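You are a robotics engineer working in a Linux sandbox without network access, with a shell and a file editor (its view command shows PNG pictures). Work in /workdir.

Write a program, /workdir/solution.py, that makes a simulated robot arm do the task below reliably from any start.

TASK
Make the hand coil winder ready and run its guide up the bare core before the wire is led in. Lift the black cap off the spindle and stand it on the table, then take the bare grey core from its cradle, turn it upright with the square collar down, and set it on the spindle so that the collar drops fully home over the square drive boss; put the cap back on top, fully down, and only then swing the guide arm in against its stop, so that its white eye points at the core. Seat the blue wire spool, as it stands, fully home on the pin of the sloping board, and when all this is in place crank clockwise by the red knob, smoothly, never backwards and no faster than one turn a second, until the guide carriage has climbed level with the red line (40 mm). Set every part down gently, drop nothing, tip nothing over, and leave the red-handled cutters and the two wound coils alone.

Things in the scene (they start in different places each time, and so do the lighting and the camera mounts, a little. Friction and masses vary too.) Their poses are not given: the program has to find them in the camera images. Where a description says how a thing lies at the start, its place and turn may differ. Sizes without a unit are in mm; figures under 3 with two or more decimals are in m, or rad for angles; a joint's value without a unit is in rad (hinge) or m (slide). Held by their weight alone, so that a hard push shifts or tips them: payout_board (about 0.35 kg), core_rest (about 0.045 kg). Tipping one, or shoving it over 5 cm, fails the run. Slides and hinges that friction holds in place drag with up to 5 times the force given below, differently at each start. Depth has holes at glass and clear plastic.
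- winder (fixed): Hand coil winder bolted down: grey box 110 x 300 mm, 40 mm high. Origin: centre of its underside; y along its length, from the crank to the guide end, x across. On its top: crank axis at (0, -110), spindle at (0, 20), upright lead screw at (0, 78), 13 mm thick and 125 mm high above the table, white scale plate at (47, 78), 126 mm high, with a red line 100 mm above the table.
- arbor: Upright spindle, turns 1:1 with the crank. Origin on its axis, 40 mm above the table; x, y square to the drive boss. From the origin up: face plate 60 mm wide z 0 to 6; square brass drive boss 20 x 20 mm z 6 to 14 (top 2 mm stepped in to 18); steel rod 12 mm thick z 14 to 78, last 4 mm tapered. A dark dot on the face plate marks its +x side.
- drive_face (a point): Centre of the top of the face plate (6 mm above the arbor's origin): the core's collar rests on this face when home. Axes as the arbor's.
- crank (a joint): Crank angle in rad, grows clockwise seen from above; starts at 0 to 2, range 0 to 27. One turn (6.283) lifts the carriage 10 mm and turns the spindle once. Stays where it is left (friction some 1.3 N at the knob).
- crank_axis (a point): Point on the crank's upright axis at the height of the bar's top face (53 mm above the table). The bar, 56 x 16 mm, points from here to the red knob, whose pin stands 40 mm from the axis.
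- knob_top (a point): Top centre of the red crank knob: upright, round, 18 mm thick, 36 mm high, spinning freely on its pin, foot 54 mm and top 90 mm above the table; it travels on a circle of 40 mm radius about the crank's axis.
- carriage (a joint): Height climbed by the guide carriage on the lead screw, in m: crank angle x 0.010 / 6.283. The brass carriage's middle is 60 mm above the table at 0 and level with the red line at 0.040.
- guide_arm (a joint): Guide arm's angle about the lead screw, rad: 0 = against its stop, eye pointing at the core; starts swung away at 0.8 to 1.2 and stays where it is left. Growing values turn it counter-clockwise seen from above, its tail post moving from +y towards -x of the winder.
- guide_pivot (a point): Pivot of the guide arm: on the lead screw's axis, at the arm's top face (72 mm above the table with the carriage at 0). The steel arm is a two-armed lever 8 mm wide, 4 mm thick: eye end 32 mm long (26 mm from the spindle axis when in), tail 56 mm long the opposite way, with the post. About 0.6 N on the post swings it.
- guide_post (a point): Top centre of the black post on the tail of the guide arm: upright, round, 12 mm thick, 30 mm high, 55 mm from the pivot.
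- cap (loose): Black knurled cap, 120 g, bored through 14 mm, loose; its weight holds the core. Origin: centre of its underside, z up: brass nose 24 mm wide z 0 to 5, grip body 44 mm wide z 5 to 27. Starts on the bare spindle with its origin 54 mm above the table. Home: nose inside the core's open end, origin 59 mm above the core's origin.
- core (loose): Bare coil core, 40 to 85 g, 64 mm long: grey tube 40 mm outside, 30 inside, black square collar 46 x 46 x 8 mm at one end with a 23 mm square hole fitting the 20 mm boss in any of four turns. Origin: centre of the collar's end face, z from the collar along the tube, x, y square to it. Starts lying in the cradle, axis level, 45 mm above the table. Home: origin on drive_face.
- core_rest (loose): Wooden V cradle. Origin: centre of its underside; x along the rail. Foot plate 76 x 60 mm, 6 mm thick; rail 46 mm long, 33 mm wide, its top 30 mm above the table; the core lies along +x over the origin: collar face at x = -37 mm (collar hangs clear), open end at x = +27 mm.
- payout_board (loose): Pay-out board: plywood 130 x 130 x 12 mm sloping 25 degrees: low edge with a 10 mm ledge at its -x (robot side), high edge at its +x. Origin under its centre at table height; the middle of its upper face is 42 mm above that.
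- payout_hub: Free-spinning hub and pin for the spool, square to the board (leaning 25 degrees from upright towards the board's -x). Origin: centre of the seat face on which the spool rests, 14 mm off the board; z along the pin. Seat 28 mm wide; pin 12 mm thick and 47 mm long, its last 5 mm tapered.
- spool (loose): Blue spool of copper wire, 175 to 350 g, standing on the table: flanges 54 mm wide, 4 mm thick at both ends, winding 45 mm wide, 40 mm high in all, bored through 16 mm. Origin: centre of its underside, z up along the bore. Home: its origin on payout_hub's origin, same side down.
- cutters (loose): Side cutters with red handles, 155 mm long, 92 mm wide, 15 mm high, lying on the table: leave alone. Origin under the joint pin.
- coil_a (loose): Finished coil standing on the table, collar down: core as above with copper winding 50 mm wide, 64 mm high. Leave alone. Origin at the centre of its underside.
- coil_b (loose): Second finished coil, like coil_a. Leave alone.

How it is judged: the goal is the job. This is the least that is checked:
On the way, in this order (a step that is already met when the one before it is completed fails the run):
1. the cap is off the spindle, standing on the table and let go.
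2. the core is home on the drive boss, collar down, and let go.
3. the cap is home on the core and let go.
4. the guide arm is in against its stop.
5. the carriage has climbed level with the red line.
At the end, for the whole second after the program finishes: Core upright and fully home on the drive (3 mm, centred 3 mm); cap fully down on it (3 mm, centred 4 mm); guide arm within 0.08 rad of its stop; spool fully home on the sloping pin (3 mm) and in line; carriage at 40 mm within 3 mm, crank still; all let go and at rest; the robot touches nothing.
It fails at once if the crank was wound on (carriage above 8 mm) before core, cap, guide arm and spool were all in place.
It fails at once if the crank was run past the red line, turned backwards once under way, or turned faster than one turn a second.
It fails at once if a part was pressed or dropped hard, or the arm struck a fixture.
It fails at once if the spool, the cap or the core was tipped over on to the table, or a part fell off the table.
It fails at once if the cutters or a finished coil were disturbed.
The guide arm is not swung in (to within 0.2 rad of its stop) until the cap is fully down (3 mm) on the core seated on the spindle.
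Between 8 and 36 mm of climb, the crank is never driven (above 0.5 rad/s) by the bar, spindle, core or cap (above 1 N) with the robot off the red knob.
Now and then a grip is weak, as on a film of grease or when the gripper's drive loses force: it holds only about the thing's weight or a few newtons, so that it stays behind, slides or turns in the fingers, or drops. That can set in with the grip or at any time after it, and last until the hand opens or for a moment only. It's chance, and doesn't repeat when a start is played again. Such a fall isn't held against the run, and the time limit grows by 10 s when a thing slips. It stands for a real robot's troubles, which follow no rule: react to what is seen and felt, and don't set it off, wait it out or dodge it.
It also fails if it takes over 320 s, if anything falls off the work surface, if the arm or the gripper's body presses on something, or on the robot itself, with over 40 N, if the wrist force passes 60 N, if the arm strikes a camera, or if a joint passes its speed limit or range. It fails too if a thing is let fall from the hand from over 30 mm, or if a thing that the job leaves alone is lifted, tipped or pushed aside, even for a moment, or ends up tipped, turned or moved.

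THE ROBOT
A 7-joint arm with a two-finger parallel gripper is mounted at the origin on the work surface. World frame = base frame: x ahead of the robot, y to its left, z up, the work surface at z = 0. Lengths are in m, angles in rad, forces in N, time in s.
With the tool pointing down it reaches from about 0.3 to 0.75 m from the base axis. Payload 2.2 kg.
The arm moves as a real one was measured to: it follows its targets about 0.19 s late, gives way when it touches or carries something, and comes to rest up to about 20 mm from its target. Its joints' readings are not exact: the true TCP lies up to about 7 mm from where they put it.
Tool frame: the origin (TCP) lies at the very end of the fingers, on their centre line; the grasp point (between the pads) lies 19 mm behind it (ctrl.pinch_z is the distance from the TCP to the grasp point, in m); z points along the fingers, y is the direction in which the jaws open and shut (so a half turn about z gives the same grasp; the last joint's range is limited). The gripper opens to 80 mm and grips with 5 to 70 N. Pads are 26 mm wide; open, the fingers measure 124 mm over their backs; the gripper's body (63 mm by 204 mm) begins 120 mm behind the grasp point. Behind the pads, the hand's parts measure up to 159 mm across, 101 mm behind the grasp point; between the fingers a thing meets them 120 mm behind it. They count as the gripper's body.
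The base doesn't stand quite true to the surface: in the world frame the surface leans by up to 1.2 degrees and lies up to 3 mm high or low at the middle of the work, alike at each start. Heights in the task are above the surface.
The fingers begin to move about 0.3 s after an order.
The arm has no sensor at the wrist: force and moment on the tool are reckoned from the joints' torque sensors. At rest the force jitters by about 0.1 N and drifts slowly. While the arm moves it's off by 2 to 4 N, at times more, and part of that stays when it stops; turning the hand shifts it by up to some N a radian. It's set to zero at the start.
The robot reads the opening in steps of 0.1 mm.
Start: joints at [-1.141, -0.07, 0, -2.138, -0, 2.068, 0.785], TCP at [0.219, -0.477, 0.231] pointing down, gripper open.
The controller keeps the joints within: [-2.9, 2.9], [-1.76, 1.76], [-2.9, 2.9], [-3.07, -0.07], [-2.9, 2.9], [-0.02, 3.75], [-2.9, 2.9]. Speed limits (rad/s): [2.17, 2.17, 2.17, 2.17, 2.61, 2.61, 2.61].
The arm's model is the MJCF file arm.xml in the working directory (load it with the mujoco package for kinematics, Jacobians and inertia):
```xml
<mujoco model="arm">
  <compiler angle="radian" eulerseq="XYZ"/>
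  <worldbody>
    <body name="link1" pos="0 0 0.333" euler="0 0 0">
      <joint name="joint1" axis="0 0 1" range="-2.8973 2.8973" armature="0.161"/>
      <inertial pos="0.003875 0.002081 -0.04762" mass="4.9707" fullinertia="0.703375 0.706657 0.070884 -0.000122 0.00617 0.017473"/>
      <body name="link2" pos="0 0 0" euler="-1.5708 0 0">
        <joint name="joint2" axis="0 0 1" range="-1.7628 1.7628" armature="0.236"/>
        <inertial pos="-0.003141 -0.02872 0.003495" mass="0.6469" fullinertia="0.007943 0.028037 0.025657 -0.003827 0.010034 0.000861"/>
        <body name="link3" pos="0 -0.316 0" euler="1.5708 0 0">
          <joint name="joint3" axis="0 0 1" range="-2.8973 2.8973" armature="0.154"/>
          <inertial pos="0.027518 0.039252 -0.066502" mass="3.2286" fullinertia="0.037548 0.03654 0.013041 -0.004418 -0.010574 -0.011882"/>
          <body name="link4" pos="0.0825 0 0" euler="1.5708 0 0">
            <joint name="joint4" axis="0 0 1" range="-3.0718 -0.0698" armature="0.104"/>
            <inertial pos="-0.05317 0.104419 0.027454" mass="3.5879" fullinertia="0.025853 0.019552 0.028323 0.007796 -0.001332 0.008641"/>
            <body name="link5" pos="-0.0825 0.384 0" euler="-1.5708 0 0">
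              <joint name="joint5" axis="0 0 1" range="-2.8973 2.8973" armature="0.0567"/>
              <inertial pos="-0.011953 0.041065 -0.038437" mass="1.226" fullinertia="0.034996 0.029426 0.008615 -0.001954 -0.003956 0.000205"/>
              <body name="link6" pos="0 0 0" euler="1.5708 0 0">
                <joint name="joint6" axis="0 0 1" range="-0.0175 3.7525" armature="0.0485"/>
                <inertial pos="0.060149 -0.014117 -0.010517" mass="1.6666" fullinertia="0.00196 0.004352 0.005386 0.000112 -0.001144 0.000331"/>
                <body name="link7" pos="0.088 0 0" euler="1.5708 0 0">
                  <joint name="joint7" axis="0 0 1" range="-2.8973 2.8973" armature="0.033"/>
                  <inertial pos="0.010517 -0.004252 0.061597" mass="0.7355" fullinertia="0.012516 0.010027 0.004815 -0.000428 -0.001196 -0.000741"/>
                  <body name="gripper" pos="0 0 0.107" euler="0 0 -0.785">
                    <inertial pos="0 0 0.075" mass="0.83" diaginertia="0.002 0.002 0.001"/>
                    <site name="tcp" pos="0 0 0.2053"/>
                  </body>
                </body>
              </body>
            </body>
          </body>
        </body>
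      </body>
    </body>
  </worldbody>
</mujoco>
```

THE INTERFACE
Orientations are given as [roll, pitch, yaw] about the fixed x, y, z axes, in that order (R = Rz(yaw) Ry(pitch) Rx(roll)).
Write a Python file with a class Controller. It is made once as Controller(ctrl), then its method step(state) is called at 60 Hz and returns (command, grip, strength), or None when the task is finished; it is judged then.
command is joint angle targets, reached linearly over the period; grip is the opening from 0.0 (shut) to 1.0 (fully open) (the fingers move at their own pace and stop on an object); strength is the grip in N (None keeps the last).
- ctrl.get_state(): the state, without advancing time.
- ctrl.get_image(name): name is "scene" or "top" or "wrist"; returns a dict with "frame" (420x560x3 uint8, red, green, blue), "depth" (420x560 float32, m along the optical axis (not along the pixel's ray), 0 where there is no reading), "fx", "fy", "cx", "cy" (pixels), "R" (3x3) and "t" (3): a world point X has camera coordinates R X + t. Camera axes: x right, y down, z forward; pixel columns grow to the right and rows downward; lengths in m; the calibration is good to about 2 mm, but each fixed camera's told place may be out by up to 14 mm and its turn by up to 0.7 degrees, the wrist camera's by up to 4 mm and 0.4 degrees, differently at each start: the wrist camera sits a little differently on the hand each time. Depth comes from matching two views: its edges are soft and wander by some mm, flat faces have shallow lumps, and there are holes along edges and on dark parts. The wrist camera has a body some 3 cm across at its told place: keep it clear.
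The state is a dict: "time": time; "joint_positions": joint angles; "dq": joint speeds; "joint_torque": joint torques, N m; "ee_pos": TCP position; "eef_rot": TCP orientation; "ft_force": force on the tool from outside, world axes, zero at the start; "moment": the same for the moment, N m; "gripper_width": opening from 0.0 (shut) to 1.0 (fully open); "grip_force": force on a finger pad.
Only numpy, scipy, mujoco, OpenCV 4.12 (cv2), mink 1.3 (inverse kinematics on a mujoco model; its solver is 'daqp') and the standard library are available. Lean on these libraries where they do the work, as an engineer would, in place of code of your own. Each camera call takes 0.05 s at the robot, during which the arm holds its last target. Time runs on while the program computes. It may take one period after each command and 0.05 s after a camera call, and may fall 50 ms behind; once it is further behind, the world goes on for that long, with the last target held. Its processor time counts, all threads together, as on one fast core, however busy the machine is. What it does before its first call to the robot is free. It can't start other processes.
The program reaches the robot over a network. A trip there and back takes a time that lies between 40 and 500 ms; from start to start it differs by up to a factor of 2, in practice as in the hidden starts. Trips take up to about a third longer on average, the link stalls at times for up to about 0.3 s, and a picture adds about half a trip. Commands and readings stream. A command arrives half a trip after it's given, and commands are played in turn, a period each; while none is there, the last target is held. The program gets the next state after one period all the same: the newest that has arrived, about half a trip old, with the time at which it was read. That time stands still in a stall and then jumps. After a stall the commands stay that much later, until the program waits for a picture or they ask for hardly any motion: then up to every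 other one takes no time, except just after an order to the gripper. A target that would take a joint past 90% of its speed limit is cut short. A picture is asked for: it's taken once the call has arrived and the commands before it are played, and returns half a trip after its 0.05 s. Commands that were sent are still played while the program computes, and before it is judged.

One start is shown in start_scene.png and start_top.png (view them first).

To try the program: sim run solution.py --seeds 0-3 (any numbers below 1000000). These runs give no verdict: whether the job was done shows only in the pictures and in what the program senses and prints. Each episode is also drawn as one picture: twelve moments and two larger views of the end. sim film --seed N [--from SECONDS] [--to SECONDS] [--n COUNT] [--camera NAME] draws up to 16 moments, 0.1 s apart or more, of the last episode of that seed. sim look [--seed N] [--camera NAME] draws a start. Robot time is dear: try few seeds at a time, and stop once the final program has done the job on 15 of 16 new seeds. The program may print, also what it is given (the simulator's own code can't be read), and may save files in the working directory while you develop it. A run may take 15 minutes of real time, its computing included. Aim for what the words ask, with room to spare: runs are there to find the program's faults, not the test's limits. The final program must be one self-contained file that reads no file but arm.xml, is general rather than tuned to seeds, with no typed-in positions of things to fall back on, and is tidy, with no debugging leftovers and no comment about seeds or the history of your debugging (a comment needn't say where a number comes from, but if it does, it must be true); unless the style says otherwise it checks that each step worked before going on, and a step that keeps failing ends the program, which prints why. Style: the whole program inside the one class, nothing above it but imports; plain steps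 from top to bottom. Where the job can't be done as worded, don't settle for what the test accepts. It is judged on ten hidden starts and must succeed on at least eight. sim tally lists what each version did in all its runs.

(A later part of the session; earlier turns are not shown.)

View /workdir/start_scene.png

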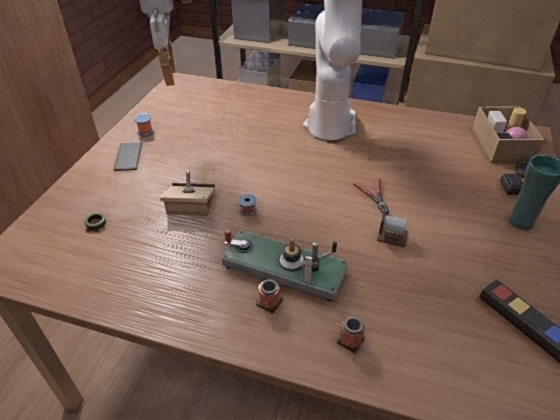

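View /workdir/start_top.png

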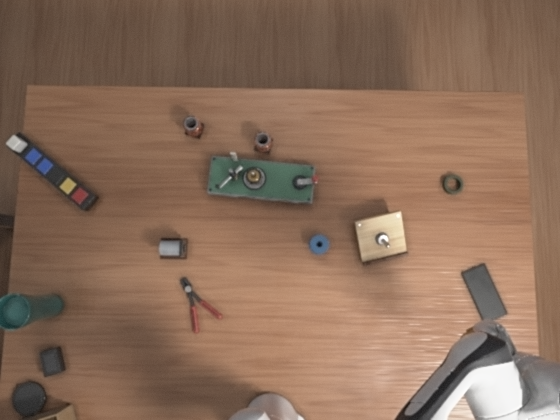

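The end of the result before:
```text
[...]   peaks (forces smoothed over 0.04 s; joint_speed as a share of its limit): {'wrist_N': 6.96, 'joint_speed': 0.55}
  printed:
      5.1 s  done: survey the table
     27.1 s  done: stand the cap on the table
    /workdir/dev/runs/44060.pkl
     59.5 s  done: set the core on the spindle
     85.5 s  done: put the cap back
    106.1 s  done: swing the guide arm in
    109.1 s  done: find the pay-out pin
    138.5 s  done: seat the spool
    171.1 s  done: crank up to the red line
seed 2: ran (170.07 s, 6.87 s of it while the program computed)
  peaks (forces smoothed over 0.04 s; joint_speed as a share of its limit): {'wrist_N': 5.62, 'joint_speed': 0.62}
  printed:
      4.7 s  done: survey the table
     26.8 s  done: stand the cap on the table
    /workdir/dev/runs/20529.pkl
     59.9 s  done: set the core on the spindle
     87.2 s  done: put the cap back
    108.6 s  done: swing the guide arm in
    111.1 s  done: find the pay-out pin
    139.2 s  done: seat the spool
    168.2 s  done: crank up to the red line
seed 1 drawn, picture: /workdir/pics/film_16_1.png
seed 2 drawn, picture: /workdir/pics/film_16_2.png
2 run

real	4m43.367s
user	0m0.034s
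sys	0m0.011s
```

```bash
cd /workdir; python dev/v.py 20529 t; python dev/v.py 44060 t 0 108;  python dev/v.py 44060 fip 108 180
```

View /workdir/dev/pl.png

View /workdir/dev/m2.png

View /workdir/pics/film_16_1.png

```text
 2   4.6 WINDER fit_winder sc 0.72 [599.4 -14.8  -0.1] [-0.026  0.025  0.999] yaw -0.123 
 2   4.6 CRANK  fit_crank  sc 0.46 [ 585.4 -124.6    2.6] [-0.026  0.025  0.999] yaw -1.139 
 3   6.8 CAP    recognise  sc 0.74 [600.1   7.2  53.7] [-0.025  0.024  0.999] yaw 0.000 
 4   9.5 CAP    pick       sc 0.76 [600.2   7.6  53.7] [-0.028  0.022  0.999] yaw 0.001 
 5  16.1 CAP    fit_hold   sc 0.79 [597.    9.3 147.1] [-0.034  0.02   0.999] yaw 0.063 ('hand', array([-0.4,  0. ,  6.8]), array([-0.008, -0.   , -1.   ]))
 6  19.7 CAP    fit_hold   sc 0.77 [485.   81.5  13. ] [-0.024  0.018  1.   ] yaw 0.200 ('hand', array([-0.4, -0.1,  6.8]), array([-0.009,  0.005, -1.   ]))
 7  23.7 CAP    fit_hold   sc 0.76 [487.3  80.4  -3.1] [-0.033  0.018  0.999] yaw 0.339 ('hand', array([-0.4, -0.1,  6.8]), array([-0.012,  0.004, -1.   ]))
 8  26.7 CAP    transfer   sc 0.76 [488.6  80.   -3.1] [-0.038  0.011  0.999] yaw 0.339 
 9  30.1 CORE   recognise  sc 0.69 [462.1 211.7  39.2] [-0.485  0.874 -0.025] yaw -2.634 
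10  33.4 CORE   pick       sc 0.77 [459.2 214.   36.5] [-0.498  0.867 -0.006] yaw -2.620 
11  40.6 CORE   fit_hold   sc 0.75 [456.3 213.7 173.2] [-0.501  0.865 -0.006] yaw -2.617 ('hand', array([-30.4,   0.2,   7.6]), array([ 0.751, -0.004, -0.66 ]))
12  44.6 CORE   fit_hold   sc 0.72 [582.5  30.3 134.3] [-0.033  0.031  0.999] yaw -2.732 ('hand', array([-30.8,   0.3,   7.4]), array([ 0.756, -0.007, -0.654]))
12  44.6 WINDER fit_winder sc 0.76 [595.  -15.7  -2. ] [-0.014  0.031  0.999] yaw -0.119 
12  44.6 ARBOR  fit_arbor  sc 0.67 [596.7   5.6  43.5] [-0.014  0.031  0.999] yaw -1.125 
13  56.7 CORE   fit_hold   sc 0.70 [596.6   5.7  42.5] [-0.018  0.033  0.999] yaw -2.691 ('hand', array([-30.9,   0.4,   7.4]), array([ 0.759, -0.008, -0.651]))
14  59.7 CORE   transfer   sc 0.74 [596.6   4.9  42.7] [-0.012  0.032  0.999] yaw -2.684 
14  59.7 WINDER fit_winder sc 0.66 [595.  -14.9  -2.5] [-0.016  0.032  0.999] yaw -0.130 
15  63.0 CAP    recognise  sc 0.74 [490.3  79.2  -3.3] [-0.033  0.017  0.999] yaw 0.001 
16  66.1 CAP    pick       sc 0.73 [488.8  80.3  -3. ] [-0.033  0.012  0.999] yaw 0.001 
17  73.3 CAP    fit_hold   sc 0.77 [482.9  82.6 147.7] [-0.026  0.012  1.   ] yaw -0.023 ('hand', array([ 1.1, -0. ,  6.8]), array([-0.007,  0.005, -1.   ]))
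18  75.9 CAP    fit_hold   sc 0.75 [611.7 -12.  133.9] [-0.016  0.032  0.999] yaw -0.090 ('hand', array([1. , 0. , 6.8]), array([-0.005,  0.005, -1.   ]))
18  75.9 WINDER fit_winder sc 0.71 [599.8 -13.   -0.5] [-0.032  0.021  0.999] yaw -0.135 
19  83.9 CAP    fit_hold   sc 0.78 [598.3   9.4 104.8] [-0.025  0.017  1.   ] yaw -0.112 ('hand', array([ 1.1, -0.1,  6.8]), array([-0.012,  0.008, -1.   ]))
20  86.9 CAP    transfer   sc 0.77 [599.2   9.1 104.8] [-0.022  0.021  1.   ] yaw -0.112 
20  86.9 WINDER fit_winder sc 0.71 [600.3 -13.8  -0.3] [-0.031  0.019  0.999] yaw -0.139 
21  91.3 WINDER fit_winder sc 0.67 [598.5 -14.8  -0.1] [-0.025  0.024  0.999] yaw -0.136 
21  91.3 GUIDE  fit_guide  sc 0.78 [607.6  64.7  71.7] [-0.025  0.024  0.999] yaw 0.900 
22  96.0 WINDER fit_winder sc 0.61 [599.8 -12.3   0. ] [-0.031  0.015  0.999] yaw -0.136 
23 108.6 WINDER fit_winder sc 0.68 [599.1 -14.4   0.1] [-0.024  0.025  0.999] yaw -0.130 
23 108.6 GUIDE  fit_guide  sc 0.67 [607.7  64.8  72. ] [-0.024  0.025  0.999] yaw -0.131 
24 111.1 PAYOUT fit_hub    sc 0.77 [ 475.9 -262.7   57.1] [-0.427  0.119  0.896] yaw -0.208 
25 113.6 SPOOL  recognise  sc 0.76 [434.6 -24.6  -2.3] [-0.039  0.026  0.999] yaw 0.103 
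26 116.5 SPOOL  pick       sc 0.67 [433.  -24.2  -3.6] [-0.03   0.03   0.999] yaw 0.103 
27 124.1 SPOOL  fit_hold   sc 0.61 [427.9 -19.7 144.9] [-0.026  0.028  0.999] yaw 0.045 ('hand', array([ 7.1, -0.1, 10.6]), array([-0.252,  0.003, -0.968]))
28 127.2 SPOOL  fit_hold   sc 0.60 [ 430.1 -235.2  103.8] [-0.423  0.119  0.898] yaw -0.440 ('hand', array([ 7.3, -0.1, 10.5]), array([-0.254, -0.   , -0.967]))
28 127.2 PAYOUT fit_hub    sc 0.83 [ 474.6 -263.1   58.3] [-0.428  0.118  0.896] yaw -0.211 
29 136.1 SPOOL  fit_hold   sc 0.55 [ 474.9 -262.9   58. ] [-0.426  0.109  0.898] yaw -0.518 ('hand', array([ 6.9, -0.2, 10.5]), array([-0.246,  0.004, -0.969]))
30 139.1 SPOOL  transfer   sc 0.70 [ 472.2 -263.1   56.7] [-0.428  0.116  0.896] yaw -0.519 
30 139.1 PAYOUT fit_hub    sc 0.74 [ 474.6 -263.    57.7] [-0.429  0.119  0.896] yaw -0.211 
31 142.6 WINDER fit_winder sc 0.67 [599.1 -14.4   0.1] [-0.025  0.024  0.999] yaw -0.129 
31 142.6 GUIDE  fit_guide  sc 0.70 [607.6  64.8  72. ] [-0.025  0.024  0.999] yaw -0.134 
31 142.6 CRANK  fit_crank  sc 0.45 [ 584.9 -124.6    2.6] [-0.024  0.024  0.999] yaw -1.132 
32 145.9 WINDER fit_winder sc 0.63 [599.9 -15.   -1.8] [-0.025  0.028  0.999] yaw -0.130 
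32 145.9 CRANK  fit_crank  sc 0.50 [ 585.3 -124.1    1.1] [-0.025  0.028  0.999] yaw -1.125 
33 168.2 WINDER fit_winder sc 0.65 [598.9 -14.2   0.1] [-0.026  0.024  0.999] yaw -0.128 
33 168.2 GUIDE  fit_guide  sc 0.74 [606.5  65.7 110. ] [-0.026  0.024  0.999] yaw -0.142 
33 168.2 CRANK  fit_crank  sc 0.51 [ 584.7 -123.5    2.5] [-0.026  0.024  0.999] yaw 0.018 
 2   5.0 WINDER fit_winder sc 0.63 [629.8  60.9   1. ] [-0.024  0.017  1.   ] yaw 0.137 
 2   5.0 CRANK  fit_crank  sc 0.46 [644.1 -48.    3.4] [-0.024  0.017  1.   ] yaw 0.127 
 3   7.0 CAP    recognise  sc 0.76 [625.3  82.   54.4] [-0.029  0.01   1.   ] yaw -0.016 
 4   9.9 CAP    pick       sc 0.76 [625.3  81.7  54.3] [-0.03   0.009  1.   ] yaw -0.016 
 5  16.5 CAP    fit_hold   sc 0.77 [622.4  82.5 146.8] [-0.03   0.011  0.999] yaw -0.011 ('hand', array([ 0.2, -0.2,  6.9]), array([ 0.   , -0.001, -1.   ]))
 6  20.0 CAP    fit_hold   sc 0.77 [497.2  51.7  16.3] [-0.019  0.02   1.   ] yaw -0.051 ('hand', array([ 0.1, -0.3,  6.8]), array([ 0.003,  0.003, -1.   ]))
 7  24.1 CAP    fit_hold   sc 0.76 [499.3  51.1  -1. ] [-0.03   0.012  0.999] yaw 0.046 ('hand', array([ 0.2, -0.4,  6.8]), array([-0.004,  0.004, -1.   ]))
 8  27.1 CAP    transfer   sc 0.71 [500.   50.7  -0.9] [-0.027  0.005  1.   ] yaw 0.046 
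 9  31.0 CORE   recognise  sc 0.63 [449.7 318.9  39.1] [-0.468  0.883 -0.026] yaw -2.654 
10  34.2 CORE   pick       sc 0.82 [448.1 320.7  36.6] [-0.492  0.87  -0.01 ] yaw -2.627 
11  41.3 CORE   fit_hold   sc 0.69 [445.2 321.5 172.9] [-0.497  0.868 -0.008] yaw -2.622 ('hand', array([-32.7,   0.1,   4.5]), array([ 0.818, -0.005, -0.576]))
12  45.1 CORE   fit_hold   sc 0.76 [612.1 108.3 135.6] [-0.027  0.023  0.999] yaw -3.006 ('hand', array([-33.2,   0.1,   4.4]), array([ 0.82 , -0.006, -0.572]))
12  45.1 WINDER fit_winder sc 0.79 [625.4  55.8  -1.7] [-0.013  0.032  0.999] yaw 0.131 
12  45.1 ARBOR  fit_arbor  sc 0.71 [622.3  77.3  43.6] [-0.013  0.032  0.999] yaw 0.049 
13  56.5 CORE   fit_hold   sc 0.69 [622.8  77.4  42.2] [-0.015  0.034  0.999] yaw -3.085 ('hand', array([-33.4,   0. ,   4.2]), array([ 0.822, -0.006, -0.569]))
14  59.4 CORE   transfer   sc 0.77 [623.   76.7  42.6] [-0.017  0.033  0.999] yaw -3.099 
14  59.4 WINDER fit_winder sc 0.61 [625.3  56.7  -2.3] [-0.012  0.033  0.999] yaw 0.128 
15  62.5 CAP    recognise  sc 0.74 [501.4  48.8  -0.8] [-0.026  0.031  0.999] yaw -0.002 
16  65.4 CAP    pick       sc 0.68 [500.5  50.4  -0.9] [-0.027  0.014  1.   ] yaw -0.002 
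17  72.7 CAP    fit_hold   sc 0.76 [495.9  52.8 147.4] [-0.026  0.014  1.   ] yaw -0.045 ('hand', array([ 0.5, -0.3,  6.6]), array([-0.   ,  0.003, -1.   ]))
18  75.1 CAP    fit_hold   sc 0.73 [616.2  53.7 133.5] [-0.005  0.034  0.999] yaw -0.297 ('hand', array([ 0.4, -0.4,  6.7]), array([ 0.002,  0.007, -1.   ]))
18  75.1 WINDER fit_winder sc 0.64 [629.7  59.8   0.7] [-0.027  0.022  0.999] yaw 0.125 
19  82.5 CAP    fit_hold   sc 0.74 [624.7  82.8 105.4] [-0.028  0.008  1.   ] yaw -0.182 ('hand', array([ 0.8, -0.3,  6.6]), array([-0.012,  0.004, -1.   ]))
20  85.5 CAP    transfer   sc 0.74 [625.2  82.4 105.4] [-0.018  0.006  1.   ] yaw -0.182 
20  85.5 WINDER fit_winder sc 0.64 [630.2  59.1   0.8] [-0.027  0.022  0.999] yaw 0.122 
21  88.5 WINDER fit_winder sc 0.62 [629.2  60.8   1.1] [-0.024  0.018  1.   ] yaw 0.121 
21  88.5 GUIDE  fit_guide  sc 0.79 [617.9 139.4  71.4] [-0.024  0.018  1.   ] yaw 1.142 
22  93.4 WINDER fit_winder sc 0.56 [630.8  61.    1.6] [-0.03   0.018  0.999] yaw 0.126 
23 106.1 WINDER fit_winder sc 0.62 [629.3  60.8   1.1] [-0.024  0.018  1.   ] yaw 0.125 
23 106.1 GUIDE  fit_guide  sc 0.79 [617.8 139.4  71. ] [-0.024  0.018  1.   ] yaw 0.132 
24 109.1 PAYOUT fit_hub    sc 0.74 [ 465.  -306.6   59.4] [-0.434  0.017  0.901] yaw 0.029 
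25 111.5 SPOOL  recognise  sc 0.70 [503.6 -87.1   1.3] [-0.035  0.018  0.999] yaw -0.064 
26 114.5 SPOOL  pick       sc 0.60 [503.2 -87.4   0. ] [-0.033  0.03   0.999] yaw -0.064 
27 121.7 SPOOL  fit_hold   sc 0.56 [498.4 -82.7 145.6] [-0.032  0.023  0.999] yaw -0.074 ('hand', array([ 7.5, -0.6, 10.7]), array([-0.256,  0.008, -0.967]))
28 125.4 SPOOL  fit_hold   sc 0.56 [ 419.3 -283.4  109.9] [-0.428  0.008  0.904] yaw -0.851 ('hand', array([ 7.1, -0.5, 10.7]), array([-0.248,  0.01 , -0.969]))
28 125.4 PAYOUT fit_hub    sc 0.76 [ 462.8 -307.7   59.5] [-0.434  0.017  0.901] yaw 0.031 
29 135.4 SPOOL  fit_hold   sc 0.53 [ 463.2 -307.9   59.2] [-0.432  0.023  0.902] yaw -0.817 ('hand', array([ 7. , -0.4, 10.7]), array([-0.248,  0.003, -0.969]))
30 138.5 SPOOL  transfer   sc 0.67 [ 460.8 -307.7   58.1] [-0.438  0.018  0.899] yaw -0.818 
30 138.5 PAYOUT fit_hub    sc 0.70 [ 463.1 -307.6   59.3] [-0.437  0.019  0.899] yaw 0.031 
31 142.2 WINDER fit_winder sc 0.61 [629.2  60.8   1.1] [-0.024  0.018  1.   ] yaw 0.123 
31 142.2 GUIDE  fit_guide  sc 0.80 [617.7 139.4  70.9] [-0.024  0.018  1.   ] yaw 0.128 
31 142.2 CRANK  fit_crank  sc 0.45 [643.  -48.2   3.5] [-0.024  0.018  1.   ] yaw 0.128 
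32 146.1 WINDER fit_winder sc 0.63 [629.4  59.1  -0.8] [-0.026  0.026  0.999] yaw 0.121 
32 146.1 CRANK  fit_crank  sc 0.42 [643.1 -50.1   2.6] [-0.026  0.026  0.999] yaw 0.113 
33 170.7 WINDER fit_winder sc 0.61 [629.2  60.7   1. ] [-0.024  0.018  1.   ] yaw 0.121 
33 170.7 GUIDE  fit_guide  sc 0.77 [616.9 140.1 110.8] [-0.024  0.018  1.   ] yaw 0.127 
33 170.7 CRANK  fit_crank  sc 0.39 [642.9 -48.7   3.4] [-0.024  0.018  1.   ] yaw 0.263
```

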